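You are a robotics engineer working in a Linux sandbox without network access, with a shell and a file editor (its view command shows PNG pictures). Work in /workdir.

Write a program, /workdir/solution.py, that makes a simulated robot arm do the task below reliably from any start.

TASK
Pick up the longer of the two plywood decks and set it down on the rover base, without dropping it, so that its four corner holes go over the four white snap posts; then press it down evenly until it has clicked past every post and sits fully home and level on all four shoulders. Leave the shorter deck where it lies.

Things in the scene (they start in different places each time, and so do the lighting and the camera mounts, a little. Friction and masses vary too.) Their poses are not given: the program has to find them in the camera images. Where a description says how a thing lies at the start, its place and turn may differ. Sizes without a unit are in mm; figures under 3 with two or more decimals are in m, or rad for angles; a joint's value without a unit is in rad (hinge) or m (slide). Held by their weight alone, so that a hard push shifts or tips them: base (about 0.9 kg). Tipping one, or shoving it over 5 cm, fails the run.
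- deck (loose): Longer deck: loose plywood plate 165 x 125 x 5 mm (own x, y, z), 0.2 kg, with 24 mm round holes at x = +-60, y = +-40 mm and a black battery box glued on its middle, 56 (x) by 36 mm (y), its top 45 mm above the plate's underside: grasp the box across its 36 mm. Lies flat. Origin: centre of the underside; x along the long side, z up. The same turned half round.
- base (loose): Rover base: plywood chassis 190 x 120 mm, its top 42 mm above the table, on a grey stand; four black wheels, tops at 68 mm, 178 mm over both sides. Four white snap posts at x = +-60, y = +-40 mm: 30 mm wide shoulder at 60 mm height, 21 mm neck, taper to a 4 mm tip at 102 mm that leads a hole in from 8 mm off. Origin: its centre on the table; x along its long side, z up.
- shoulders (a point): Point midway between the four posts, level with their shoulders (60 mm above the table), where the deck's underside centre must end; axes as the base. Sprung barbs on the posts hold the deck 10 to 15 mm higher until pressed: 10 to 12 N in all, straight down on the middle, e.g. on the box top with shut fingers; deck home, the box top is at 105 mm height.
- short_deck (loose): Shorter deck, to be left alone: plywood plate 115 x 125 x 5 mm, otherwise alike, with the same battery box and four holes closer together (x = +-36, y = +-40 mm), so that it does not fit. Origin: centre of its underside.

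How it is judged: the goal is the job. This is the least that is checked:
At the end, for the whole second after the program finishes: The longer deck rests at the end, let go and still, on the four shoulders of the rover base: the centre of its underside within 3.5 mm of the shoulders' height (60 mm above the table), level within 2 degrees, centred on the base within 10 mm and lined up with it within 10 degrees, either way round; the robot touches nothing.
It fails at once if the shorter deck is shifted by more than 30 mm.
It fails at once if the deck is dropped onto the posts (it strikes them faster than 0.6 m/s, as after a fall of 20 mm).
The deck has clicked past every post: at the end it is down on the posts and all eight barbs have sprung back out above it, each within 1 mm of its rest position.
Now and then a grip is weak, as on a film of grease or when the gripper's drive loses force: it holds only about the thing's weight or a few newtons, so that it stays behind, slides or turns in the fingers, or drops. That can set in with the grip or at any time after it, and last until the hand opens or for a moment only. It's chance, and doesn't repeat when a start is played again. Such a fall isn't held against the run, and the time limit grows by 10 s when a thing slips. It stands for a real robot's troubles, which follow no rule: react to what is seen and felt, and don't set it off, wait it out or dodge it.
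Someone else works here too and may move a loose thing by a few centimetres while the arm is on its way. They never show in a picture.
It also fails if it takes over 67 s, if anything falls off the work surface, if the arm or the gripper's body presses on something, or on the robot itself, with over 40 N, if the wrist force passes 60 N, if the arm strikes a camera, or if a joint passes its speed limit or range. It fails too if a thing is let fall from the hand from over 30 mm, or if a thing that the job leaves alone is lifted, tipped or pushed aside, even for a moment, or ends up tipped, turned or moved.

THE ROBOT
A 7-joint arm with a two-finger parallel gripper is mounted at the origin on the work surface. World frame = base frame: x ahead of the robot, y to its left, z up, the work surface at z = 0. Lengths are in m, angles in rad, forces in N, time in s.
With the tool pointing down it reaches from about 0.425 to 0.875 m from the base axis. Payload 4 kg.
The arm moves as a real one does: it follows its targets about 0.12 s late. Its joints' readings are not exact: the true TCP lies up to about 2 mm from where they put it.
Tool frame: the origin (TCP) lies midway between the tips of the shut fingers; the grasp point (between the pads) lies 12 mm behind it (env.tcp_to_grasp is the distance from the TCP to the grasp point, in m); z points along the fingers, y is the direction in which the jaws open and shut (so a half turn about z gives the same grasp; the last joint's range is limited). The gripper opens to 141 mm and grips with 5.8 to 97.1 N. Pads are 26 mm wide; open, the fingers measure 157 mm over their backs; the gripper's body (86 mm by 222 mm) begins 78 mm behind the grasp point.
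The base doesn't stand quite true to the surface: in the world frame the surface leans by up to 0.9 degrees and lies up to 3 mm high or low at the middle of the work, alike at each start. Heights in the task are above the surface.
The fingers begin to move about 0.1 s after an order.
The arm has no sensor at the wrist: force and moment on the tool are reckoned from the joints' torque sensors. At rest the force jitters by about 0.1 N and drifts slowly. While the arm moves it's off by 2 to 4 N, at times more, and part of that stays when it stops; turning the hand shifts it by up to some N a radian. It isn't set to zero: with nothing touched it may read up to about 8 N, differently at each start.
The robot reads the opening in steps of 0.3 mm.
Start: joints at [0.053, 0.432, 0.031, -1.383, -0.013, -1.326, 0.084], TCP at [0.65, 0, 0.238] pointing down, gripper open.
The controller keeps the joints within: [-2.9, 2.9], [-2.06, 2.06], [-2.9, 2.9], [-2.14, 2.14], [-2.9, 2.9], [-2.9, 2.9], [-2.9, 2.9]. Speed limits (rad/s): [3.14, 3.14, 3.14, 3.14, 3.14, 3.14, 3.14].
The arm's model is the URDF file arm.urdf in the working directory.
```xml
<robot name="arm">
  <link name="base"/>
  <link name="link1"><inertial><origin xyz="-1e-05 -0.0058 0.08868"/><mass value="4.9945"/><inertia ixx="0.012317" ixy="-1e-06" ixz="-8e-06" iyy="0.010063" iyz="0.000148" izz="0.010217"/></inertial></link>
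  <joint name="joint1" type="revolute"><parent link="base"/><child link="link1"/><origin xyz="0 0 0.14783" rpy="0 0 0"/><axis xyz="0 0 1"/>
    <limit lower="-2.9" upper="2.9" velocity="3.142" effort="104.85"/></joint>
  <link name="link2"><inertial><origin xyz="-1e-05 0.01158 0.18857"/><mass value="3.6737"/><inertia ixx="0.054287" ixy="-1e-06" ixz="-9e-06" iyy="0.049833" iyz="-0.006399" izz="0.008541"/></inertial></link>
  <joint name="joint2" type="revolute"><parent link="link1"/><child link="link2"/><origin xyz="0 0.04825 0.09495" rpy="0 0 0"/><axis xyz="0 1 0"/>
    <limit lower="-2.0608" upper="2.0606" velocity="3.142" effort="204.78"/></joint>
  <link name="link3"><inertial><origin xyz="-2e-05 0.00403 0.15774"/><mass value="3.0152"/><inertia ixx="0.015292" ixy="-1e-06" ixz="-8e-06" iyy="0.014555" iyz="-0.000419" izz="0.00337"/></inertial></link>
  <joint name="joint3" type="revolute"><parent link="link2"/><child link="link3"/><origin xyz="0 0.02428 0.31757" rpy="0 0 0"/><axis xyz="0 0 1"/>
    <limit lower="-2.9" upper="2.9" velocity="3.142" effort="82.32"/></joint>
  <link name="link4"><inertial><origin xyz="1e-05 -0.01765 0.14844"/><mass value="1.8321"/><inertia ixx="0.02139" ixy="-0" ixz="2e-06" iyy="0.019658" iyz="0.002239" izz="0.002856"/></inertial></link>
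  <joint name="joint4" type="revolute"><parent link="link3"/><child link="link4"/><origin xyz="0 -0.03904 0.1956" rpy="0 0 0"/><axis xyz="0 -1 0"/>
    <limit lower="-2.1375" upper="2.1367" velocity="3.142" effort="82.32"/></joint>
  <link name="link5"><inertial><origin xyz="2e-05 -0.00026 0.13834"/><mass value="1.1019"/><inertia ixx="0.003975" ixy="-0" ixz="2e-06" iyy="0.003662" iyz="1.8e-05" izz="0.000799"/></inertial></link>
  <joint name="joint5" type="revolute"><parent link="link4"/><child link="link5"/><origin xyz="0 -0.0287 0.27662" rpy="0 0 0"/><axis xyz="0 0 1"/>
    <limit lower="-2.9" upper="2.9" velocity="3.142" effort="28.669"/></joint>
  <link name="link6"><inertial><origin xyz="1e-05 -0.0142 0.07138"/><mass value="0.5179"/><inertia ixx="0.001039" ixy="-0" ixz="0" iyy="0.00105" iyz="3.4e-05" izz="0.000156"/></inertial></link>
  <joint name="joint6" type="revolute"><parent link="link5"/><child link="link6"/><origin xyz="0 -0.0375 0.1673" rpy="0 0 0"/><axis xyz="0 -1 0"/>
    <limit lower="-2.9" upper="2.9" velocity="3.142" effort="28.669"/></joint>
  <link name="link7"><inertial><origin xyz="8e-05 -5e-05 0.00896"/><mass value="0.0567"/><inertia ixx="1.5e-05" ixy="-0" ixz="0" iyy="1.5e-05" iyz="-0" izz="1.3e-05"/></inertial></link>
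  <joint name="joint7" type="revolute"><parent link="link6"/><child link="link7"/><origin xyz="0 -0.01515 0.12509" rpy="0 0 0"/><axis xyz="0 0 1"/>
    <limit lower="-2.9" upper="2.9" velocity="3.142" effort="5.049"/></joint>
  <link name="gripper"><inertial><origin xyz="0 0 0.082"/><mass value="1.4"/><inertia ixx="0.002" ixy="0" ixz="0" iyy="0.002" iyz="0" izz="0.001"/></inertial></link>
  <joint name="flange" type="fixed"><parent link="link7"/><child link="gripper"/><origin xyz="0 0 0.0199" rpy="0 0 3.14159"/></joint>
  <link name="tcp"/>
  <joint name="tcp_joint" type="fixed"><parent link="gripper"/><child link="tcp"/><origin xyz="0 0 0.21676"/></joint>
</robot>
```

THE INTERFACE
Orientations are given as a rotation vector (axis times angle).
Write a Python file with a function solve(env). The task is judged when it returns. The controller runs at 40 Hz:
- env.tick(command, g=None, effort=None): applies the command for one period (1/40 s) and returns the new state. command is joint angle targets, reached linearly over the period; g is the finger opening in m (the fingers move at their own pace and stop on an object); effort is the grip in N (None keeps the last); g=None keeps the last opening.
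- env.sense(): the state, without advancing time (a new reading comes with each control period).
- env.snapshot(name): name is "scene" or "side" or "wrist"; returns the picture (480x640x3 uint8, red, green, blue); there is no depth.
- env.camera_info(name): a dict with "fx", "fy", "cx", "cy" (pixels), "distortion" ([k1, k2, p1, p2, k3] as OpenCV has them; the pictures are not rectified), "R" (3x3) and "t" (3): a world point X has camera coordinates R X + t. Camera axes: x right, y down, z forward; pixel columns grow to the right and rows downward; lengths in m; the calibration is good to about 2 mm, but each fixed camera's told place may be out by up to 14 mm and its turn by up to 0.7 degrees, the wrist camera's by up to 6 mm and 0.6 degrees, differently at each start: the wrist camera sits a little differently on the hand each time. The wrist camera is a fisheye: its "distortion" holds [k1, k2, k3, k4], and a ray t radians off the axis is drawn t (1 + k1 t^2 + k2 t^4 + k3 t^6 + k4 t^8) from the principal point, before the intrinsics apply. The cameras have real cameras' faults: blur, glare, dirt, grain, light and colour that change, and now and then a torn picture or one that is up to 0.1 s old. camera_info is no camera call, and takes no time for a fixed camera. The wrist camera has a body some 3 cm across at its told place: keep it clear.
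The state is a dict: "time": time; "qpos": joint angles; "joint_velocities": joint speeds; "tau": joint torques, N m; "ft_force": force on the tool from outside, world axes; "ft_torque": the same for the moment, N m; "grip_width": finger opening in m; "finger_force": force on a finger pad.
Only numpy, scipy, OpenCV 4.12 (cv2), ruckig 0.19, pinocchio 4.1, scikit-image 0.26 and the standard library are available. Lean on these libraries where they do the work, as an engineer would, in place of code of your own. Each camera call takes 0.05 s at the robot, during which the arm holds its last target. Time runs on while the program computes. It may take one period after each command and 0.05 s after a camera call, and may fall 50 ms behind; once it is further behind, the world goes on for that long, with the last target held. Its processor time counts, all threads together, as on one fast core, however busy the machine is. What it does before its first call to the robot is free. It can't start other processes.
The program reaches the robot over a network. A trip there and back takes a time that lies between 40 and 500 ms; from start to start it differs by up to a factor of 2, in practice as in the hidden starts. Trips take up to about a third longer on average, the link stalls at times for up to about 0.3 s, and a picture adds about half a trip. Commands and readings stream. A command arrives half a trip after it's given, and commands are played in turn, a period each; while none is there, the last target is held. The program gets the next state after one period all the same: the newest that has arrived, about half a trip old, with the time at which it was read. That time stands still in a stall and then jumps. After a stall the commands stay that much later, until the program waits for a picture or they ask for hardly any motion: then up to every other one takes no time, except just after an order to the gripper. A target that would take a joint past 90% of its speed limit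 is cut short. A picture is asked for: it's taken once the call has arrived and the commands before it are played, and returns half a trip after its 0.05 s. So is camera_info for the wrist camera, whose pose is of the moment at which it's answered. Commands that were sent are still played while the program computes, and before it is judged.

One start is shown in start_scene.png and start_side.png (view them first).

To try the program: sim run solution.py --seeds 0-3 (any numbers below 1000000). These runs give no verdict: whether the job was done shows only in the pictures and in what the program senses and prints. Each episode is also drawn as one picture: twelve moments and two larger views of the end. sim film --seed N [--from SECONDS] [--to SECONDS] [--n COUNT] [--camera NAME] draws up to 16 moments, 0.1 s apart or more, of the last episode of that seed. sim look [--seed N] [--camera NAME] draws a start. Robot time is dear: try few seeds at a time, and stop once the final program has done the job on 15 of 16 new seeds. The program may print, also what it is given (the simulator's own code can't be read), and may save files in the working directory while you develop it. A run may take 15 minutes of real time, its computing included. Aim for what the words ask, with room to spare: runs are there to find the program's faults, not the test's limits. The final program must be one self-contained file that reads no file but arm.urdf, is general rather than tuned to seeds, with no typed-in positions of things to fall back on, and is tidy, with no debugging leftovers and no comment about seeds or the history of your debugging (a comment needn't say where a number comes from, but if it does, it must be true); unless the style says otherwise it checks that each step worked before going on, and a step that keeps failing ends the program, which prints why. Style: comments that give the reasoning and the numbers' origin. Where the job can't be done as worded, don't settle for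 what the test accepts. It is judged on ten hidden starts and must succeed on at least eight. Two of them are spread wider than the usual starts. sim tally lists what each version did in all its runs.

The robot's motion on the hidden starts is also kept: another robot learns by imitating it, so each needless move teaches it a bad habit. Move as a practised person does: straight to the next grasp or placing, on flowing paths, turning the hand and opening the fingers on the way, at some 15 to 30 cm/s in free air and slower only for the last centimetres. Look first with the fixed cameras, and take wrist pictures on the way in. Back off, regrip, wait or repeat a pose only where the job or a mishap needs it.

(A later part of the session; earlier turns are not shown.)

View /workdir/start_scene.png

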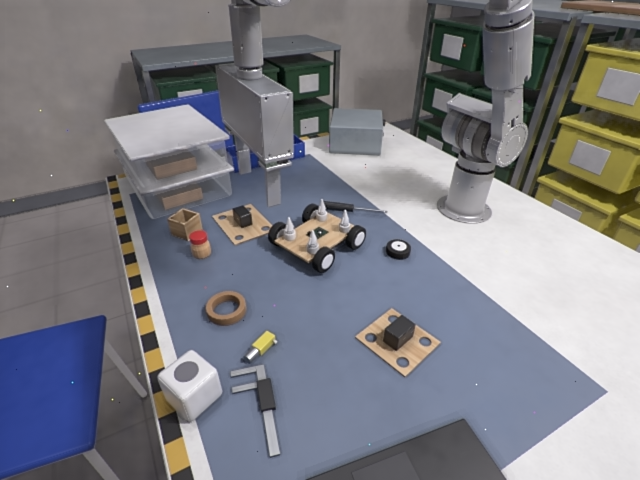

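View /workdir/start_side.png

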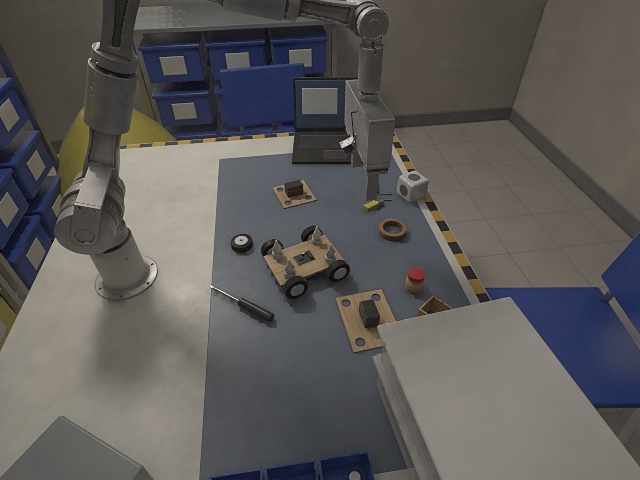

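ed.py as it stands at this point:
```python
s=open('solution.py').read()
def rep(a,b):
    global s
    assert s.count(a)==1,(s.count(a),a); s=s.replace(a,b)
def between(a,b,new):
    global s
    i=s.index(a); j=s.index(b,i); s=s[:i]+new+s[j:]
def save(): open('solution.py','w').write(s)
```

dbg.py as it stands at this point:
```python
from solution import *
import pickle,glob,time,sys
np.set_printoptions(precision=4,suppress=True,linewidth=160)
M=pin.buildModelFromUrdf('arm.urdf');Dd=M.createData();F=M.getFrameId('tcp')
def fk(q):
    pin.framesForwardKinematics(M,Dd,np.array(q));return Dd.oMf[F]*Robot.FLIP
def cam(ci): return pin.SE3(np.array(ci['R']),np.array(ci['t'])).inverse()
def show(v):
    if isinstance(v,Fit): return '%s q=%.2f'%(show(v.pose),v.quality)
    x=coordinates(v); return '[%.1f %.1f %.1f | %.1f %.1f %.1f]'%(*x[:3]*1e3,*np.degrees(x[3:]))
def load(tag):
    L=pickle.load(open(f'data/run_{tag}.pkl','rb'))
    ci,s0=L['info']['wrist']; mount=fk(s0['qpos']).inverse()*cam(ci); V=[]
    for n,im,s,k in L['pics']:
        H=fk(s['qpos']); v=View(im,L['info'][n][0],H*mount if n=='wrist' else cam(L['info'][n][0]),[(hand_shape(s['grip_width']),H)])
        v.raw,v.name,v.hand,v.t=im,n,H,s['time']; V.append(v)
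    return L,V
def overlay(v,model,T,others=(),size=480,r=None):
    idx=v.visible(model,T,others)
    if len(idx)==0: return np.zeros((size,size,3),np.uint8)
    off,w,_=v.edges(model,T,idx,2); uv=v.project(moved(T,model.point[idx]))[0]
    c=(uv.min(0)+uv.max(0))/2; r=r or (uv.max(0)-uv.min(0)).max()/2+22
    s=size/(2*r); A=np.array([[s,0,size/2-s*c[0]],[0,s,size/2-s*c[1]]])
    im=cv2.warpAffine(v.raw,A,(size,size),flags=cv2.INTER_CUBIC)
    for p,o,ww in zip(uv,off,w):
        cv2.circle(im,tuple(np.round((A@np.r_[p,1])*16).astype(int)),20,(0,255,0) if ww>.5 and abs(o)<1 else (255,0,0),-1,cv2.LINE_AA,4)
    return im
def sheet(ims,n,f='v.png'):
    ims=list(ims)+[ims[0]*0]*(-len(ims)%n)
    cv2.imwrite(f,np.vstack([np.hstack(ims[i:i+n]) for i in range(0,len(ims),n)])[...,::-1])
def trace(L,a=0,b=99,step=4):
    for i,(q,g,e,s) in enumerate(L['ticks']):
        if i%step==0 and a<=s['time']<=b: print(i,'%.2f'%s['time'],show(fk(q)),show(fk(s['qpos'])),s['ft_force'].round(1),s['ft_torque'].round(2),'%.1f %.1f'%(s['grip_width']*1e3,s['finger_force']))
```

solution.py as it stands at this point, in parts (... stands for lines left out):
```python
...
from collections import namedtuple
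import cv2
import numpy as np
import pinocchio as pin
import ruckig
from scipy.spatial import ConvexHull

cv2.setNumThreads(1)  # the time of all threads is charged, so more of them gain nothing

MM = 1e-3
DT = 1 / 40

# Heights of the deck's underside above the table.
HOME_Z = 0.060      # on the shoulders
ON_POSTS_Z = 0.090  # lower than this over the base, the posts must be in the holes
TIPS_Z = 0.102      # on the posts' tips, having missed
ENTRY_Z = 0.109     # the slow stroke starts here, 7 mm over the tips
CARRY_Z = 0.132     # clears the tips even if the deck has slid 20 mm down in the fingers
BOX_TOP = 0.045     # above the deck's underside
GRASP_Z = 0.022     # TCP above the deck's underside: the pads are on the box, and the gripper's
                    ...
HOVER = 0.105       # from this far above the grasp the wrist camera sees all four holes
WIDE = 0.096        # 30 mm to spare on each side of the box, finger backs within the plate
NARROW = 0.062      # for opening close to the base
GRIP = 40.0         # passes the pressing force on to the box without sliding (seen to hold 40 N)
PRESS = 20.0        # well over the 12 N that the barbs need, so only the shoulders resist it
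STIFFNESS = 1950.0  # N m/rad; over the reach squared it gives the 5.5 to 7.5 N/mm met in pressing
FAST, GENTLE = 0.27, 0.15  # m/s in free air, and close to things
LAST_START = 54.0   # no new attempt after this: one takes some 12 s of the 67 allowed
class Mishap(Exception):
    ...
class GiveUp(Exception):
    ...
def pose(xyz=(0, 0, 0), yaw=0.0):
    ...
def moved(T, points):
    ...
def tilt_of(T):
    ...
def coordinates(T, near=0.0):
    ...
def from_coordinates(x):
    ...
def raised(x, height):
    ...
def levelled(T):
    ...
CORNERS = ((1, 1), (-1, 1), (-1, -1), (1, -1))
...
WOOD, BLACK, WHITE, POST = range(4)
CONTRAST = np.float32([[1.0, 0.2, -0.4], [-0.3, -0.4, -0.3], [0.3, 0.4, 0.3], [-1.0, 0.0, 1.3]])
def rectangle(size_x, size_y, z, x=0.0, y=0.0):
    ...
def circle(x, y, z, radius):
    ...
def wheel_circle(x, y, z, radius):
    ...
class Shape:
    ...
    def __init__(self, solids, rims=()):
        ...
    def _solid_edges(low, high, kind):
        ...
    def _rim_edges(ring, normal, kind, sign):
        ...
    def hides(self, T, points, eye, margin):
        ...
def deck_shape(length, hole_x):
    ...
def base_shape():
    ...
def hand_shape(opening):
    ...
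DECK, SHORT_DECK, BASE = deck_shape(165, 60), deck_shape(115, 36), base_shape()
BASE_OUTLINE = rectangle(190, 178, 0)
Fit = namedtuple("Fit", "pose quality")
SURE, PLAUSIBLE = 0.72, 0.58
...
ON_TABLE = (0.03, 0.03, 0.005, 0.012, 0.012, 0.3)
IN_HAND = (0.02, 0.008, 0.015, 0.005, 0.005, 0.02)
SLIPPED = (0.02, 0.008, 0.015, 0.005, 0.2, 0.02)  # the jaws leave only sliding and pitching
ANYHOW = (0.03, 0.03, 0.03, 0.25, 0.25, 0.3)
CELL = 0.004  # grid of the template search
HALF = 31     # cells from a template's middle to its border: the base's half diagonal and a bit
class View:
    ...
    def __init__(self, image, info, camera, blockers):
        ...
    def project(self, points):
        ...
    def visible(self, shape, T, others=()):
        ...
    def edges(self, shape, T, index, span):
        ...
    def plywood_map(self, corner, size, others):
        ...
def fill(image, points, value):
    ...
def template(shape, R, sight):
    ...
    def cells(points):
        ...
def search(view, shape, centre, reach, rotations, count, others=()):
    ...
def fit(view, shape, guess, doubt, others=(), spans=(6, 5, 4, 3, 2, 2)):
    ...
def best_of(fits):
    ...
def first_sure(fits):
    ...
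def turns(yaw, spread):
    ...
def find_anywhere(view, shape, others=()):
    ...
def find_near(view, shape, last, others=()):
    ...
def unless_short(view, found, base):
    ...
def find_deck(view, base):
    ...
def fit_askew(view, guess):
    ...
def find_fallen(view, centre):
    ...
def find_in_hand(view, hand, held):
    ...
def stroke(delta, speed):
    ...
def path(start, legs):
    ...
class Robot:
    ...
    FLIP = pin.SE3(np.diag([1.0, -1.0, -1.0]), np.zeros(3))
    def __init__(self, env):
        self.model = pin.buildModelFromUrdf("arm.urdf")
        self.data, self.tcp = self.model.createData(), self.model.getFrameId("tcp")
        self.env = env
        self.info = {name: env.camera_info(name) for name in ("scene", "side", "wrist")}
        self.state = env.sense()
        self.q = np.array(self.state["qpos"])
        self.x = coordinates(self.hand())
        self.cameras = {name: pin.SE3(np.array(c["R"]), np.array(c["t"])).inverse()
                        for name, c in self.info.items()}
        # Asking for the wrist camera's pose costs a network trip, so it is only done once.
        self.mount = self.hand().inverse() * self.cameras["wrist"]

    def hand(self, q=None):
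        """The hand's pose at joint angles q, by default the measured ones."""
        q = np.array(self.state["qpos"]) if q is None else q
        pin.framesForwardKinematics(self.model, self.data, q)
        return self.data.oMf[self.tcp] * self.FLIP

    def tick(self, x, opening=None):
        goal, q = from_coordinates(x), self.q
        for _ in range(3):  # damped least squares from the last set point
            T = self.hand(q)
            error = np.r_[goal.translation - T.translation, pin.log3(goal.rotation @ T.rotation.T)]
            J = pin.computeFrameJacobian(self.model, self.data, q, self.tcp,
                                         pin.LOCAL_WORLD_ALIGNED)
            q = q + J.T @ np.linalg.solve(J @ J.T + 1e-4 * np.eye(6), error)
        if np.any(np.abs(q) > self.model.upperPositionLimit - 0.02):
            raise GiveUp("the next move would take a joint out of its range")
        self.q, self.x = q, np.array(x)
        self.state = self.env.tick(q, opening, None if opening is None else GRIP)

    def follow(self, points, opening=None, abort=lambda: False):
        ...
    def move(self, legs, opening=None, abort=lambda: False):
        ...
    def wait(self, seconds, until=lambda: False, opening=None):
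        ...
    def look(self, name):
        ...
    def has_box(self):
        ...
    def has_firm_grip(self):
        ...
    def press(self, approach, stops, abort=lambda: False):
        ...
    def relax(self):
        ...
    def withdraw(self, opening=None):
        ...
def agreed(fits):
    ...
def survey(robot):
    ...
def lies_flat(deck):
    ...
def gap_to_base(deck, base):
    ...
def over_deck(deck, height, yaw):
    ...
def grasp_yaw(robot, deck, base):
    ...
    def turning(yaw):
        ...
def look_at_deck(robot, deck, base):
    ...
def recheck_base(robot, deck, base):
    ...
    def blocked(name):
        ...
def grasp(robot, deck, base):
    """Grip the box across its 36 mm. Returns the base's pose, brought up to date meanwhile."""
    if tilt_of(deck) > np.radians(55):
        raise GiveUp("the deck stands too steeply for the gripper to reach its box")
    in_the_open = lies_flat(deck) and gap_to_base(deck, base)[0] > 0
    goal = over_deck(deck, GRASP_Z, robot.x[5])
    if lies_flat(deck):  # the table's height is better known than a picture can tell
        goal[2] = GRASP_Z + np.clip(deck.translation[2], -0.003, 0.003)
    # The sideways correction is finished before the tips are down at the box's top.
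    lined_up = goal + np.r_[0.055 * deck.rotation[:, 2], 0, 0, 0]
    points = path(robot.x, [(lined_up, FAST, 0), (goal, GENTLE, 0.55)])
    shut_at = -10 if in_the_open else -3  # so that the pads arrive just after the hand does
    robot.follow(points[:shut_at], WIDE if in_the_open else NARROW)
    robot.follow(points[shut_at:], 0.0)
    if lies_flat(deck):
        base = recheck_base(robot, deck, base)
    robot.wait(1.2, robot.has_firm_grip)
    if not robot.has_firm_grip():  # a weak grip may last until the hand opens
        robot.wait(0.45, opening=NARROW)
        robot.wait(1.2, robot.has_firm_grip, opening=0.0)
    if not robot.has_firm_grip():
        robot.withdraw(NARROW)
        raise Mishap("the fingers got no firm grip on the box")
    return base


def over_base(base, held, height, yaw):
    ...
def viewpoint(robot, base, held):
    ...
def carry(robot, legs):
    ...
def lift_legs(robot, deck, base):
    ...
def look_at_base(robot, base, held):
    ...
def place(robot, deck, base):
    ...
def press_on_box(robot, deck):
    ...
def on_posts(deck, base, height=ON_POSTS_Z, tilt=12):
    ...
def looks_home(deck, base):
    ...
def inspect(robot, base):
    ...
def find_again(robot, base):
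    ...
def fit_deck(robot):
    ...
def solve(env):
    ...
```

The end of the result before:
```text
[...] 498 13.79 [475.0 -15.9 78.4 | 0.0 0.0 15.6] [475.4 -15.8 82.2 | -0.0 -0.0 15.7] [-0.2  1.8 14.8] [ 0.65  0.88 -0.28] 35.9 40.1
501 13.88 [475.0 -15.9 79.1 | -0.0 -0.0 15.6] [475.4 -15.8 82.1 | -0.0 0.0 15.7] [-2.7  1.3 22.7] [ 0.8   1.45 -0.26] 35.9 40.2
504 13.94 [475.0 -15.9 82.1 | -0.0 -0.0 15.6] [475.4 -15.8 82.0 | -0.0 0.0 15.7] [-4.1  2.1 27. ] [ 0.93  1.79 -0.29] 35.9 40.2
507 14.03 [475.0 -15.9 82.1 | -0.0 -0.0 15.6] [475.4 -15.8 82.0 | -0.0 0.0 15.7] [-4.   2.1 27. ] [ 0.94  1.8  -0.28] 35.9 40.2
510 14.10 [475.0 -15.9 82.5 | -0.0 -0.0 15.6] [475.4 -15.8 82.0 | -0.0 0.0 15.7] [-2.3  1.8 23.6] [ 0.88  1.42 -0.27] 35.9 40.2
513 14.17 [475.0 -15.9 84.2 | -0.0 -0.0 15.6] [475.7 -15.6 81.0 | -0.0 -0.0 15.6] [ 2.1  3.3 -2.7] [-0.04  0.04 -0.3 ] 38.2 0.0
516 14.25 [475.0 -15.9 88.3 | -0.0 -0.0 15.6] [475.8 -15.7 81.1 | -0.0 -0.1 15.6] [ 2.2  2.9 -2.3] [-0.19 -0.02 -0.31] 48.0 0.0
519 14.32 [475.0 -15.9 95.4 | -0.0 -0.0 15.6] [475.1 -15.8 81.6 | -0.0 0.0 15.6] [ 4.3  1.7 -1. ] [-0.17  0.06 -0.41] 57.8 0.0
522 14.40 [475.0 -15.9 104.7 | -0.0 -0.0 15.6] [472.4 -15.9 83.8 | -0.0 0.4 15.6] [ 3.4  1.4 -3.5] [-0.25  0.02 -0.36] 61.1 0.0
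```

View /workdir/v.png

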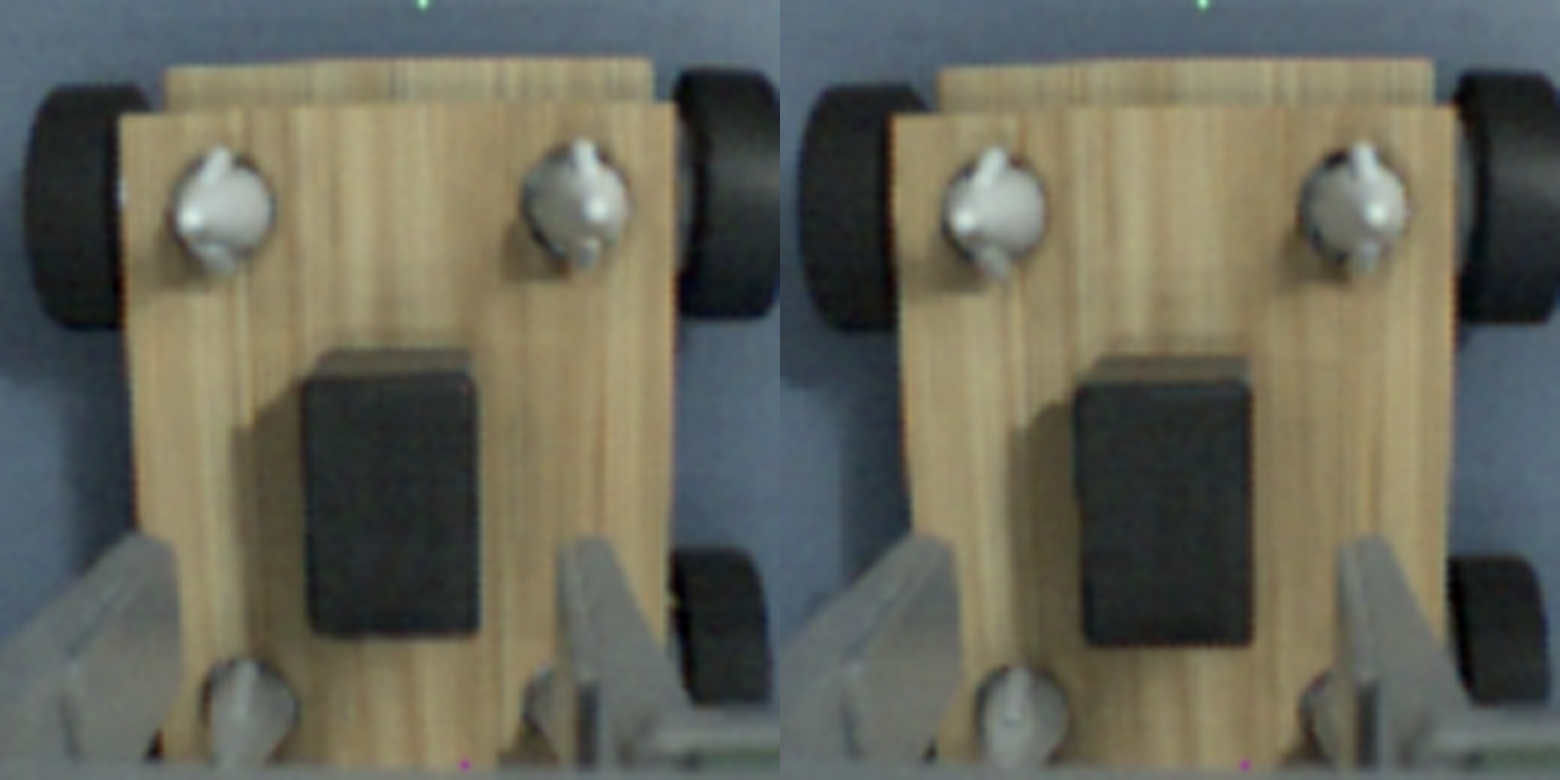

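```bash
cd /workdir; cat > t14.py <<'E'
from dbg import *
from scipy.optimize import least_squares
A=[];P=[];seen=set();tl=[]
for p in sorted(glob.glob('data/run_*')):
    tag=p[9:-4]; L,V=load(tag); T=L['ticks']
    st=[t[3] for t in T]; H=np.array([fk(s['qpos']).translation for s in st]); ff=np.array([s['finger_force'] for s in st]); fz=np.array([s['ft_force'][2] for s in st])
    held=ff>30
    k=np.argmax(np.where(held&(H[:,2]<.095)&(H[:,2]>.07),fz,-99))
    if held[k] and fz[k]>15:
        j=k
        while held[j-1]: j-=1
        if H[j,2]<.03: A.append(np.r_[H[k,:2]-H[j,:2],H[k,2]-H[j,2]-.06])
    key=V[0].eye.round(4).tobytes()
    if key in seen: continue
    seen.add(key)
    for v in V[:2]:
        b=find_anywhere(v,BASE)
        for m in (DECK,SHORT_DECK):
            f=find_anywhere(v,m,[(BASE,b.pose)])
            if f.quality>.85:
                f=fit(v,m,f.pose,(.03,.03,.05,.1,.1,.1),[(BASE,b.pose)],spans=(2,2,2,2)); P.append(f.pose.translation); tl.append(coordinates(f.pose)[3:5])
A=np.array(A)*1e3;P=np.array(P)*1e3
r=least_squares(lambda p:A[:,:2]@p[:2]+p[2]-A[:,2],[0,0,0],loss='soft_l1',f_scale=.5);print('touch',len(A),r.x,r.fun.round(1))
r=least_squares(lambda p:(P[:,:2]-(550,0))@p[:2]+p[2]-P[:,2],[0,0,0],loss='soft_l1',f_scale=3);print('fixed cams',len(P),r.x,r.fun.std(),'mean lean',np.mean(tl,0),np.std(tl,0)/len(tl)**.5)
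E
export OMP_NUM_THREADS=1; python t14.py
```

```text
touch 12 [-0.0118  0.008  -0.398 ] [-0.2  0.   0.  -0.2 -0.2  1.2  0.5 -0.1 -0.   0.1 -0.3  0. ]
fixed cams 54 [-0.0273  0.0078 -2.7825] 6.385990096496242 mean lean [0.0077 0.0128] [0.0011 0.0012]
```

```bash
cd /workdir; python - <<'E'
from ed import *
rep('''# Heights of the deck's underside above the table.''','''# All poses are in the table's frame. The table leans alike at each start; the lean was measured
# from the heights at which the press met the shoulders (the fixed cameras agree to 0.1 degree),
# and the height from touching the seated box. Left out, it would tilt a deck that is turned
# by 90 degrees some 1.2 degrees against the shoulders, and load one side only.
TABLE = pin.SE3(pin.exp3(np.array([0.008, 0.0118, 0.0])), np.array([0.0, 0.0, 0.005]))

# Heights of the deck's underside above the table.''')
rep('''pin.SE3(np.array(c["R"]), np.array(c["t"])).inverse()''','''(pin.SE3(np.array(c["R"]), np.array(c["t"])) * TABLE).inverse()''')
rep("        return self.data.oMf[self.tcp] * self.FLIP","        return TABLE.inverse() * self.data.oMf[self.tcp] * self.FLIP")
between("        goal, q = from_coordinates(x)","        if np.any(np.abs(q)",'''        goal, q = from_coordinates(x), self.q
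        for _ in range(3):  # damped least squares from the last set point, in the tool's axes
            error = pin.log6((self.hand(q) * self.FLIP).actInv(goal * self.FLIP)).vector
            J = pin.computeFrameJacobian(self.model, self.data, q, self.tcp, pin.LOCAL)
            q = q + J.T @ np.linalg.solve(J @ J.T + 1e-4 * np.eye(6), error)
''')
rep("GRASP_Z + np.clip(deck.translation[2], -0.003, 0.003)","GRASP_Z")
save()
d=open('dbg.py').read()
d=d.replace("return Dd.oMf[F]*Robot.FLIP","return TABLE.inverse()*Dd.oMf[F]*Robot.FLIP").replace("pin.SE3(np.array(ci['R']),np.array(ci['t'])).inverse()","(pin.SE3(np.array(ci['R']),np.array(ci['t']))*TABLE).inverse()")
open('dbg.py','w').write(d)
E
sed -n '/^# -* motion/,$p' solution.py; awk 'length>100{print FILENAME": "FNR}' solution.py
cat solution.py wrap.py > dev.py; sim run dev.py --seeds 4,6,11,21,22 | grep -v -E "unless_short|drawn"
```

```text
# ------------------------------------------------------------------------------------ motion

def stroke(delta, speed):
    """Steps, one per period, of a straight jerk-limited move; turns are held to 1.4 rad/s.
    The acceleration ramps take about 1/3 s, the period at which the arm was seen to sway."""
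    size = max(np.linalg.norm(delta[:3]), np.linalg.norm(delta[3:]) * speed / 1.4, 1e-6)
    ask, plan = ruckig.InputParameter(1), ruckig.Trajectory(1)
    ask.target_position, ask.max_velocity = [size], [speed]
    ask.max_acceleration, ask.max_jerk = [0.8], [2.4]
    ruckig.Ruckig(1).calculate(ask, plan)
    times = np.minimum(np.arange(np.ceil(plan.duration / DT) + 1) * DT, plan.duration)
    return np.outer(np.diff([plan.at_time(t)[0][0] / size for t in times]), delta)


def path(start, legs):
    """Set points through legs of (goal, speed, overlap). Each leg begins `overlap` seconds
    before the last one ends, and the two add up, which rounds the corner without a stop."""
    steps, here = np.zeros((0, 6)), start
    for goal, speed, overlap in legs:
        new = stroke(goal - here, speed)
        first = max(len(steps) - round(overlap / DT), len(steps) - len(new), 0)
        steps = np.vstack([steps, np.zeros((first + len(new) - len(steps), 6))])
        steps[first:] += new
        here = goal
    return start + np.cumsum(steps, axis=0)


class Robot:
    """The arm, gripper and cameras. The "hand" frame is the tool frame turned half round about
    x, so that its z points up like that of the things; `x` is its commanded coordinates."""

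    FLIP = pin.SE3(np.diag([1.0, -1.0, -1.0]), np.zeros(3))

    def __init__(self, env):
        self.model = pin.buildModelFromUrdf("arm.urdf")
        self.data, self.tcp = self.model.createData(), self.model.getFrameId("tcp")
        self.env = env
        self.info = {name: env.camera_info(name) for name in ("scene", "side", "wrist")}
        self.state = env.sense()
        self.q = np.array(self.state["qpos"])
        self.x = coordinates(self.hand())
        self.cameras = {name: (pin.SE3(np.array(c["R"]), np.array(c["t"])) * TABLE).inverse()
                        for name, c in self.info.items()}
        # Asking for the wrist camera's pose costs a network trip, so it is only done once.
        self.mount = self.hand().inverse() * self.cameras["wrist"]

    def hand(self, q=None):
        """The hand's pose at joint angles q, by default the measured ones."""
        q = np.array(self.state["qpos"]) if q is None else q
        pin.framesForwardKinematics(self.model, self.data, q)
        return TABLE.inverse() * self.data.oMf[self.tcp] * self.FLIP

    def tick(self, x, opening=None):
        goal, q = from_coordinates(x), self.q
        for _ in range(3):  # damped least squares from the last set point, in the tool's axes
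            error = pin.log6((self.hand(q) * self.FLIP).actInv(goal * self.FLIP)).vector
            J = pin.computeFrameJacobian(self.model, self.data, q, self.tcp, pin.LOCAL)
            q = q + J.T @ np.linalg.solve(J @ J.T + 1e-4 * np.eye(6), error)
        if np.any(np.abs(q) > self.model.upperPositionLimit - 0.02):
            raise GiveUp("the next move would take a joint out of its range")
        self.q, self.x = q, np.array(x)
        self.state = self.env.tick(q, opening, None if opening is None else GRIP)

    def follow(self, points, opening=None, abort=lambda: False):
        """Play set points. If `abort` says so, brake along them in 0.2 s and return False."""
        for i, x in enumerate(points):
            self.tick(x, opening)
            if abort():
                for at in i + np.cumsum(np.linspace(1, 0, 8)):
                    self.tick(np.array([np.interp(at, range(len(c)), c) for c in points.T]))
                return False
        return True

    def move(self, legs, opening=None, abort=lambda: False):
        return self.follow(path(self.x, legs), opening, abort)

    def wait(self, seconds, until=lambda: False, opening=None):
        for _ in range(round(seconds / DT)):
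            if until():
                break
            self.tick(self.x, opening)

    def look(self, name):
        image = self.env.snapshot(name)
        # The newest state came back with the picture, so it is from the end of the call's 0.05 s.
        self.state = self.env.sense()
        hand = self.hand(self.state["qpos"] - 0.05 * np.array(self.state["joint_velocities"]))
        camera = hand * self.mount if name == "wrist" else self.cameras[name]
        return View(image, self.info[name], camera, [(hand_shape(self.state["grip_width"]), hand)])

    def has_box(self):
        """The jaws stand at the box's 36 mm; they shut once it is gone."""
        return 0.031 < self.state["grip_width"] < 0.042

    def has_firm_grip(self):
        return self.has_box() and self.state["finger_force"] > GRIP / 2

    def press(self, approach, stops, abort=lambda: False):
        """Play `approach` and flow on straight down until something resists with PRESS.
        Returns False if nothing has by 35 mm below the last of the `stops`.

        Force is reported some 0.3 s after the command that causes it, more in a stall: too late
        to stop on. The arm is a spring, though, so holding the target back bounds the force
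        whatever the delay. `stops` are (hand height, force): until the hand is measured to have
        passed one, the target goes no deeper than would press on it with that force.
        """
        blend = 12  # periods for which the approach and the downward stroke overlap
        if not self.follow(approach[:-blend], abort=abort):
            return False
        give = np.sum(self.x[:2] ** 2) / STIFFNESS  # m per N
        unloaded, loads, depth, speed = [], [0.0], 0.0, 0.0
        while self.x[2] > stops[-1][0] - 0.035 and not abort():
            z = self.hand().translation[2]
            height, force = next((s for s in stops if z > s[0] - 0.004), stops[-1])
            # Once the barbs are felt the end is near, even if the deck has slid in the fingers.
            lead = 35 * give if max(loads) > 5 else 0.01
            room = self.x[2] - max(min(z, height) - force * give, z - lead)
            # The least speed, 2 mm/s, builds up the force where the arm is softer than reckoned.
            speed += 0.4 * (np.clip(room / 0.08, 0.002, 0.03) - speed)
            depth += speed * DT
            self.tick(raised(approach[min(len(loads) - 1 - blend, -1)], -depth))
            if len(loads) <= blend + 8:  # nothing can be felt yet: zero the force on the way down
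                unloaded.append(self.state["ft_force"][2])
            loads.append(self.state["ft_force"][2] - np.median(unloaded[-12:]))
            if min(loads[-2:]) > PRESS:
                return True
        return False

    def relax(self):
        """Take the load off after pressing, by bringing the target back up to the hand."""
        lead = max(self.hand().translation[2] - self.x[2], 0)
        self.follow(np.linspace(self.x, raised(self.x, lead), 5)[1:])

    def withdraw(self, opening=None):
        """Back out along the fingers, to where the wrist camera can see the deck."""
        self.relax()
        self.wait(2 * DT, opening=opening)  # lets the pads part before the hand rises
        back = from_coordinates(self.x).rotation[:, 2]
        self.move([(self.x + np.r_[0.07 * back, 0, 0, 0], FAST, 0)])


# --------------------------------------------------------------------------------- the steps

def agreed(fits):
    """The best of the fixed cameras' fits, averaged with the other if it shows the same thing."""
    best = best_of(fits)
    same = [f.pose.translation for f in fits if f is best or f.quality > PLAUSIBLE
            and np.linalg.norm(f.pose.translation - best.pose.translation) < 0.05]
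    return Fit(pose(np.mean(same, axis=0), coordinates(best.pose)[5]), best.quality)


def survey(robot):
    """The deck and the base from the fixed cameras; the arm or clutter may block one of them."""
    for needed in (SURE, PLAUSIBLE, PLAUSIBLE):
        views = [robot.look("scene"), robot.look("side")]
        base = agreed([find_anywhere(v, BASE) for v in views])
        deck = agreed([find_deck(v, base.pose) for v in views])
        if deck.quality >= needed and base.quality >= PLAUSIBLE:
            return deck.pose, base.pose
    raise GiveUp("the fixed cameras do not show both the longer deck and the base")


def lies_flat(deck):
    return deck.translation[2] < 0.012 and tilt_of(deck) < np.radians(4)


def gap_to_base(deck, base):
    """Seen from above: the gap between deck and base (less than 0 if they overlap), and the
    direction in which moving the deck widens it most directly."""
    axes = np.hstack([levelled(T).rotation[:, :2] for T in (deck, base)])
    axes = np.hstack([axes, -axes])
    gaps = (moved(deck, DECK.face) @ axes).min(0) - (moved(base, BASE_OUTLINE) @ axes).max(0)
    return gaps.max(), axes[:, gaps.argmax()]


def over_deck(deck, height, yaw):
    """Hand coordinates square to the deck, with the TCP `height` above its underside."""
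    return coordinates(deck * pose((0, 0, height)), yaw)


def grasp_yaw(robot, deck, base):
    """Of the two ways round, the one with less turning from here by way of the deck to the base."""
    def turning(yaw):
        legs = ((yaw, deck), (coordinates(base, yaw)[5], base))
        # Joint 7 turns 2.9 rad either way from the direction in which the arm reaches.
        too_far = any(abs(a - np.arctan2(T.translation[1], T.translation[0])) > 2.5 for a, T in legs)
        return too_far, abs(yaw - robot.x[5]) + abs(legs[1][0] - yaw)
    return min(coordinates(deck)[5] + np.pi * np.arange(-1, 2), key=turning)


def look_at_deck(robot, deck, base):
    """Go to above the deck, turning and narrowing the fingers on the way, and look again."""
    hover = over_deck(deck, GRASP_Z + HOVER, grasp_yaw(robot, deck, base))
    if np.linalg.norm((hover - robot.x) * (1, 1, 0.5, 0.1, 0.1, 0.1)) > 0.03:
        robot.move([(hover, FAST, 0)], WIDE)
    # A picture may be torn or blurred. Against the chassis, less of the outline shows at best.
    for needed in (SURE if lies_flat(deck) else PLAUSIBLE, PLAUSIBLE, PLAUSIBLE):
        view = robot.look("wrist")
        found = (find_near(view, DECK, deck, [(BASE, base)]) if lies_flat(deck)
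                 else fit_askew(view, deck))
        if found.quality >= needed:
            return levelled(found.pose) if lies_flat(found.pose) else found.pose
    raise Mishap("the wrist camera does not show the deck where it was expected")


def recheck_base(robot, deck, base):
    """The base as it stands now, measured from the deck so that the camera's error drops out."""
    def blocked(name):
        return hand_shape(WIDE).hides(robot.hand(), moved(base, BASE.point),
                                      robot.cameras[name].translation, 0.02).sum()
    view = robot.look(min(("scene", "side"), key=blocked))
    seen_base = find_near(view, BASE, base)
    seen_deck = find_near(view, DECK, deck, [(BASE, seen_base.pose)])
    if seen_base.quality < PLAUSIBLE:
        return base
    error = (seen_deck.pose.translation - deck.translation) * (seen_deck.quality > PLAUSIBLE)
    return levelled(pose(-error) * seen_base.pose)


def grasp(robot, deck, base):
    """Grip the box across its 36 mm. Returns the base's pose, brought up to date meanwhile."""
    if tilt_of(deck) > np.radians(55):
        raise GiveUp("the deck stands too steeply for the gripper to reach its box")
    in_the_open = lies_flat(deck) and gap_to_base(deck, base)[0] > 0
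    goal = over_deck(deck, GRASP_Z, robot.x[5])
    if lies_flat(deck):  # the table's height is better known than a picture can tell
        goal[2] = GRASP_Z
    # The sideways correction is finished before the tips are down at the box's top.
    lined_up = goal + np.r_[0.055 * deck.rotation[:, 2], 0, 0, 0]
    points = path(robot.x, [(lined_up, FAST, 0), (goal, GENTLE, 0.55)])
    shut_at = -10 if in_the_open else -3  # so that the pads arrive just after the hand does
    robot.follow(points[:shut_at], WIDE if in_the_open else NARROW)
    robot.follow(points[shut_at:], 0.0)
    if lies_flat(deck):
        base = recheck_base(robot, deck, base)
    robot.wait(1.2, robot.has_firm_grip)
    if not robot.has_firm_grip():  # a weak grip may last until the hand opens
        robot.wait(0.45, opening=NARROW)
        robot.wait(1.2, robot.has_firm_grip, opening=0.0)
    if not robot.has_firm_grip():
        robot.withdraw(NARROW)
        raise Mishap("the fingers got no firm grip on the box")
    return base


def over_base(base, held, height, yaw):
    """Hand coordinates that put the held deck level over the posts, its underside at `height`."""
    x = coordinates(base, yaw)
    return coordinates(pose(x[:3] + (0, 0, height), x[5]) * held.inverse(), yaw)


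def viewpoint(robot, base, held):
    """A place on the way in from which the held deck leaves two posts and two wheels in sight:
    100 mm to the near side, or 45 mm short along the hand (its camera is in front), or between."""
    goal = over_base(base, held, CARRY_Z, robot.x[5])
    frame = pose(goal[:3], goal[5])
    ahead, aside, _ = frame.actInv(robot.x[:3])
    short = np.clip(max(-ahead, 0.1 - abs(aside)), 0, 0.045)
    return np.r_[frame.act(np.array([-short, np.clip(aside, short - 0.1, 0.1 - short), 0])), goal[3:]]


def carry(robot, legs):
    if not robot.move(legs, abort=lambda: not robot.has_box()):
        raise Mishap("the deck slipped out of the fingers")


def lift_legs(robot, deck, base):
    """Straight up to carrying height. The wheels hang clear of the table, and a deck lying under
    one would tip the base. So a deck close by is drawn away to 25 mm (the hand strays some 6 mm
    as it starts to rise), and if it may be under a wheel, before it is lifted at all."""
    here, top = robot.x, max(CARRY_Z + GRASP_Z, robot.x[2] + 0.03)
    if not lies_flat(deck):  # off the base as it lies, and only then level
        free = raised(here, 0.04)
        return [(free, GENTLE, 0), (np.r_[here[:2], top, 0, 0, here[5]], GENTLE, 0.35)]
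    gap, away = gap_to_base(deck, base)
    out = here + np.r_[max(0.025 - gap, 0) * away, 0, 0, 0]
    up = np.r_[out[:2], top, out[3:]]
    return [(out, GENTLE, 0), (up, FAST, 0.1 if gap < 0.008 else 1.0)]


def look_at_base(robot, base, held):
    """The base, and the deck's place in the hand, from one and the same wrist picture."""
    robot.wait(0.15)  # the arm trails its target by 0.12 s, and this picture must be exact
    for needed in (SURE, SURE, PLAUSIBLE, PLAUSIBLE):
        view = robot.look("wrist")
        if not robot.has_box():
            raise Mishap("the deck slipped out of the fingers")
        hand = robot.hand()
        deck = find_in_hand(view, hand, held)
        found = find_near(view, BASE, base, [(DECK, deck.pose)])
        # A fifth of the deck's outline may be lost against the plywood of the chassis.
        if found.quality >= needed and deck.quality >= 0.8 * needed:
            held = hand.inverse() * deck.pose
            # A smaller tilt is the camera's error: the deck was gripped lying flat.
            return found.pose, held if tilt_of(held) > np.radians(2.5) else levelled(held)
    raise GiveUp("the wrist camera does not show the base and the held deck")


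def place(robot, deck, base):
    """Carry the gripped deck over, press it down and let go. Returns the base's pose, and
    whether the deck was felt to stop on the shoulders."""
    held = pose((0, 0, -GRASP_Z))
    carry(robot, lift_legs(robot, deck, base) + [(viewpoint(robot, base, held), FAST, 0.5)])
    for _ in range(3):
        base, held = look_at_base(robot, base, held)
        entry = over_base(base, held, ENTRY_Z, robot.x[5])
        # In a weak grip the fingers slide on down the box until their tips press on the plate.
        offset = entry[2] - ENTRY_Z  # from the deck's height over the table to the hand's
        stops = [(offset + TIPS_Z, 32), (offset + HOME_Z, PRESS)]
        resisted = robot.press(path(robot.x, [(entry, FAST, 0)]), stops, lambda: not robot.has_box())
        height = robot.hand().translation[2] - offset
        if not robot.has_box():
            raise Mishap("the deck slipped out of the fingers")
        if height < ON_POSTS_Z:
            robot.withdraw(NARROW)
            return base, resisted and height < HOME_Z + 0.005  # the barbs are 10 mm up or more
        print(f"the deck stopped {height / MM:.0f} mm up, on the posts' tips; aiming again")
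        up = np.r_[robot.x[:2], offset + CARRY_Z, robot.x[3:]]
        robot.relax()
        carry(robot, [(up, GENTLE, 0), (viewpoint(robot, base, held), GENTLE, 0.25)])
    raise GiveUp("the holes keep missing the posts")


def press_on_box(robot, deck):
    """Push a deck that hangs on the barbs home, with shut fingers on the middle of its box.
    Returns whether it was felt to stop."""
    top = coordinates(levelled(deck * pose((0, 0, BOX_TOP))), robot.x[5])
    robot.tick(robot.x, 0.0)
    robot.move([(raised(top, 0.03), FAST, 0)])
    robot.wait(1.0, lambda: robot.state["grip_width"] < 0.02)
    resisted = robot.press(path(robot.x, [(raised(top, 0.01), GENTLE, 0)]), [(top[2], PRESS + 5)])
    robot.withdraw()  # with the fingers shut: opening them on the box would drag the base along
    return resisted


def on_posts(deck, base, height=ON_POSTS_Z, tilt=12):
    """The deck is lined up over the posts, below `height` and within `tilt` degrees of level."""
    x = coordinates(base.inverse() * deck)
    return (np.linalg.norm(x[:2]) < 0.008 and abs(x[5]) < 0.1 and x[2] < height
            and np.linalg.norm(x[3:5]) < np.radians(tilt))


def looks_home(deck, base):
    """Bright edges bleed, and in the last picture a deck that is home reads about 5 mm high and
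    2 degrees aslant. On the barbs it is 10 mm or more higher, at one end or all round."""
    return on_posts(deck, base, HOME_Z + 0.009, 4)


def inspect(robot, base):
    """The deck and the base from above, when the deck should be on the posts."""
    for _ in range(2):
        view = robot.look("wrist")
        deck = best_of(fit(view, DECK, base * pose((0, 0, z)), ANYHOW, spans=(4, 3, 2, 2))
                       for z in (HOME_Z, HOME_Z + 0.013))
        found = fit(view, BASE, base, ON_TABLE, [(DECK, deck.pose)], spans=(4, 3, 2, 2))
        deck = fit(view, DECK, deck.pose, ANYHOW, [(BASE, found.pose)], spans=(3, 2, 2))
        if deck.quality > PLAUSIBLE:
            return deck.pose, found.pose if found.quality > PLAUSIBLE else base
    raise Mishap("the deck is not seen on the posts")


def find_again(robot, base):
    """After a mishap: get the hand clear and open, and look for the deck and the base."""
    distance = np.linalg.norm(robot.x[:2] - base.translation[:2])
    centre = base.translation[:2] if distance < 0.2 else robot.x[:2]  # where the deck may lean
    # From 0.2 m up and a little behind, the wrist camera sees all round `centre`.
    vantage = np.r_[pose((*centre, 0.2), robot.x[5]).act(np.array([-0.06, 0, 0])), 0, 0, robot.x[5]]
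    height = 0.19 if distance < 0.07 else GRASP_Z + HOVER  # a deck on the base may stand 0.15 m high
    points = path(robot.x, [(np.r_[robot.x[:2], max(robot.x[2], height), vantage[3:]], FAST, 0)])
    robot.follow(points[:10])  # the tips may be resting on the box, and would drag it by opening
    robot.follow(points[10:], WIDE)
    robot.wait(1.0, lambda: robot.state["grip_width"] > NARROW, WIDE)  # by then a fall is over
    views = [robot.look(name) for name in ("scene", "side", "wrist")]
    found = agreed([find_near(v, BASE, base) for v in views[:2]])
    base = found.pose if found.quality > PLAUSIBLE else base
    deck = best_of(find_deck(v, base) for v in views)
    if deck.quality >= SURE:
        return levelled(deck.pose), base
    robot.move([(vantage, FAST, 0)])
    for needed in (PLAUSIBLE, PLAUSIBLE, 0.5):
        view = robot.look("wrist")
        deck = best_of([find_fallen(view, centre), find_deck(view, base)])
        if deck.quality > needed:
            found = find_near(view, BASE, base, [(DECK, deck.pose)])
            return deck.pose, found.pose if found.quality > PLAUSIBLE else base
    raise GiveUp("the deck cannot be found, or lies with its box down")


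def fit_deck(robot):
    deck, base = survey(robot)
    for _ in range(5):
        if robot.state["time"] > LAST_START:
            break
        try:
            if on_posts(deck, base):
                felt_home = press_on_box(robot, deck)
            else:
                deck = look_at_deck(robot, deck, base)
                base, felt_home = place(robot, deck, grasp(robot, deck, base))
            deck, base = inspect(robot, base)
            if felt_home and looks_home(deck, base):
                return
            print("the deck is not home yet")
        except Mishap as mishap:
            print(f"{mishap}; looking again")
            deck, base = find_again(robot, base)
    raise GiveUp("out of attempts or time")


def solve(env):
    try:
        fit_deck(Robot(env))
        print("the deck is home on all four shoulders")
    except GiveUp as reason:
        print(f"giving up: {reason}")
solution.py: 651
solution.py: 724
solution.py: 775
solution.py: 833
seed 4: ran (12.97 s, 0.33 s of it while the program computed)
  peaks (forces smoothed over 0.04 s; joint_speed as a share of its limit): {'wrist_N': 31.27, 'joint_speed': 0.55}
  printed:
      0.5 find_anywhere [592.4 -20.7 5.0 | -0.3 0.4 -9.2] q=0.85 
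      0.5 find_anywhere [590.1 -21.8 -2.6 | 0.2 0.1 -9.2] q=0.89 
      0.5 find_anywhere [480.8 216.1 4.8 | -0.3 0.5 -83.0] q=0.96 
      0.5 find_anywhere [479.2 213.5 1.1 | 0.3 0.2 -83.2] q=0.93 
      2.6 find_near [489.2 218.7 -4.4 | 0.1 0.3 -84.5] q=0.96 
      2.6 look_at_deck [489.2 218.7 -4.4 | 0.0 0.0 -84.5] 
      gap 56
      4.4 find_near [590.0 -22.2 -2.2 | 0.2 0.1 -9.1] q=0.89 
      4.4 find_near [479.2 213.4 1.2 | 0.3 0.1 -83.2] q=0.91 
      gap 53
      7.2 find_in_hand [565.8 45.1 119.6 | -0.0 -0.0 -8.9] q=0.75 
      7.2 find_near [599.2 -14.0 -7.9 | 0.4 -0.1 -9.6] q=0.88 
      7.2 look_at_base [599.2 -14.0 -7.9 | 0.4 -0.1 -9.6] [1.8 -0.3 -26.8 | 0.0 0.0 0.0] 
      10.2 press True [596.2 -12.7 82.4 | 0.1 0.2 -9.8] F=[-10.   -1.   20.8]
      11.6 inspect [598.2 -11.2 58.2 | 0.5 1.5 -8.7] [598.5 -11.9 -6.7 | 0.4 -0.1 -9.0] 
      11.6 looks_home True [-0.5 1.1 65.0 | -0.1 1.6 0.4]
    the deck is home on all four shoulders
    log afcaefce
seed 6: ran (13.71 s, 0.23 s of it while the program computed)
  peaks (forces smoothed over 0.04 s; joint_speed as a share of its limit): {'wrist_N': 29.08, 'joint_speed': 0.55}
  printed:
      0.5 find_anywhere [555.0 -134.0 0.7 | -0.2 -0.0 -4.8] q=0.82 
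      0.5 find_anywhere [550.5 -123.9 1.9 | 0.2 -0.4 -5.2] q=0.94 
      0.5 find_anywhere [460.3 265.0 0.1 | -0.1 -0.0 -87.3] q=0.96 
      0.5 find_anywhere [461.7 276.5 1.0 | 0.0 -0.1 -88.0] q=0.96 
      2.9 find_near [451.9 267.2 2.3 | -0.0 -0.1 -89.0] q=0.87 
      2.9 look_at_deck [451.9 267.2 2.3 | 0.0 0.0 -89.0] 
      gap 217
      4.4 find_near [555.0 -133.8 0.8 | -0.2 -0.1 -4.8] q=0.81 
      4.4 find_near [460.8 265.5 0.9 | 0.0 -0.1 -87.3] q=0.94 
      gap 220
      7.7 find_in_hand [506.9 -74.8 138.2 | -0.0 -0.0 -4.6] q=0.74 
      7.7 find_near [544.2 -132.4 1.3 | 0.3 -0.0 -5.8] q=0.86 
      7.7 look_at_base [544.2 -132.4 1.3 | 0.3 -0.0 -5.8] [1.3 -1.6 -18.4 | 0.0 0.0 0.0] 
      11.0 press True [542.4 -132.8 82.6 | 0.0 0.1 -5.6] F=[-6.2  3.5 20. ]
      12.3 inspect [543.4 -132.4 66.8 | 0.7 2.4 -5.1] [544.1 -132.7 2.9 | 0.4 -0.1 -5.8] 
      12.3 looks_home True [-0.7 0.6 63.9 | 0.0 2.5 0.6]
    the deck is home on all four shoulders
    log 5c42aaaf
seed 11: ran (14.69 s, 0.2 s of it while the program computed)
  peaks (forces smoothed over 0.04 s; joint_speed as a share of its limit): {'wrist_N': 21.79, 'joint_speed': 0.15}
  printed:
      0.5 find_anywhere [615.2 -76.7 -1.8 | -0.3 0.2 -18.5] q=0.86 
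      0.5 find_anywhere [621.2 -65.5 6.3 | 0.3 -0.2 -18.4] q=0.87 
      0.5 find_anywhere [367.4 378.0 -0.9 | -0.1 0.1 67.1] q=0.89 
      0.5 find_anywhere [371.4 395.5 3.0 | 0.4 0.1 67.3] q=0.92 
      3.4 find_near [372.8 384.6 -2.8 | -0.0 -0.1 66.0] q=0.91 
      3.4 look_at_deck [372.8 384.6 -2.8 | 0.0 0.0 66.0] 
      gap 244
      4.9 find_near [615.2 -76.6 -1.8 | -0.3 0.2 -18.5] q=0.87 
      4.9 find_near [367.5 378.1 -0.6 | -0.3 0.1 67.0] q=0.83 
      gap 246
      8.6 find_in_hand [594.5 -1.9 125.3 | 0.0 0.0 -18.6] q=0.69 
      8.6 find_near [613.3 -68.8 -4.2 | 0.1 0.0 -20.1] q=0.86 
      8.6 look_at_base [613.3 -68.8 -4.2 | 0.1 0.0 -20.1] [-0.4 -1.1 -24.8 | 0.0 0.0 -0.2] 
      11.9 press True [613.4 -67.6 80.3 | 0.0 0.1 -19.8] F=[-6.5  2.2 19. ]
      13.3 inspect [612.7 -68.6 59.9 | -0.2 1.3 -19.2] [613.9 -67.5 -4.3 | 0.1 0.1 -19.7] 
      13.3 looks_home True [-0.8 -1.4 64.2 | -0.7 1.1 0.5]
    the deck is home on all four shoulders
    log 5b95bdb1
seed 21: ran (12.81 s, 0.22 s of it while the program computed)
  peaks (forces smoothed over 0.04 s; joint_speed as a share of its limit): {'wrist_N': 31.41, 'joint_speed': 0.14}
  printed:
      0.4 find_anywhere [611.9 -48.4 2.2 | 0.1 -0.1 -16.6] q=0.80 
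      0.4 find_anywhere [605.9 -49.0 -8.2 | -0.2 0.2 -16.5] q=0.83 
      0.4 find_anywhere [486.4 273.8 4.4 | 0.2 0.0 41.1] q=0.96 
      0.4 find_anywhere [480.6 265.1 -2.2 | -0.1 0.3 41.3] q=0.96 
      2.6 find_near [490.2 281.4 0.8 | 0.0 -0.3 40.2] q=0.94 
      2.6 look_at_deck [490.2 281.4 0.8 | 0.0 0.0 40.2] 
      gap 138
      4.1 find_near [611.9 -48.4 2.2 | 0.1 -0.1 -16.6] q=0.81 
      4.1 find_near [486.5 273.9 4.8 | 0.1 0.2 41.1] q=0.93 
      gap 136
      7.1 find_in_hand [588.0 27.7 131.0 | 0.1 0.0 -16.2] q=0.78 
      7.1 find_near [616.8 -44.4 -0.7 | 0.2 0.0 -17.7] q=0.82 
      7.1 look_at_base [616.8 -44.4 -0.7 | 0.2 0.0 -17.7] [-0.5 1.1 -21.2 | 0.0 0.0 0.3] 
      10.1 press True [616.2 -45.2 82.2 | 0.0 0.1 -18.1] F=[-4.3  4.8 22.9]
      11.5 inspect [615.3 -44.1 63.7 | 0.3 1.4 -17.7] [616.6 -43.4 0.1 | 0.2 0.0 -17.9] 
      11.5 looks_home True [-1.1 -0.9 63.5 | -0.3 1.4 0.2]
    the deck is home on all four shoulders
    log d19aac18
seed 22: ran (14.1 s, 0.2 s of it while the program computed)
  peaks (forces smoothed over 0.04 s; joint_speed as a share of its limit): {'wrist_N': 29.57, 'joint_speed': 0.16}
  printed:
      0.5 find_anywhere [567.7 -134.0 -4.0 | -0.0 0.3 6.1] q=0.79 
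      0.5 find_anywhere [575.5 -141.7 5.4 | 0.3 0.1 6.1] q=0.87 
      0.5 find_anywhere [386.4 283.6 -0.5 | 0.0 0.3 31.3] q=0.95 
      0.5 find_anywhere [389.5 285.9 3.5 | 0.5 -0.0 31.4] q=0.95 
      3.0 find_near [395.4 275.9 -1.8 | 0.2 -0.1 30.6] q=0.95 
      3.0 look_at_deck [395.4 275.9 -1.8 | 0.0 0.0 30.6] 
      gap 263
      4.5 find_near [567.5 -134.1 -4.3 | 0.1 0.3 6.0] q=0.77 
      4.5 find_near [386.8 283.9 -0.1 | -0.0 0.3 31.3] q=0.92 
      gap 269
      8.2 find_in_hand [525.7 -88.6 123.4 | 0.1 0.0 6.7] q=0.86 
      8.2 find_near [581.1 -144.1 -3.6 | 0.3 -0.0 5.0] q=0.87 
      8.2 look_at_base [581.1 -144.1 -3.6 | 0.3 -0.0 5.0] [0.0 1.0 -24.6 | 0.0 0.0 0.4] 
      11.4 press True [580.3 -144.9 82.3 | 0.0 0.2 4.6] F=[-5.9  0.2 17.4]
      12.8 inspect [580.4 -144.1 60.6 | -0.4 0.3 5.1] [581.4 -142.7 -2.8 | 0.3 0.1 4.8] 
      12.8 looks_home True [-1.2 -1.0 63.4 | -0.6 0.3 0.3]
    the deck is home on all four shoulders
    log 2c222a40
5 run
```

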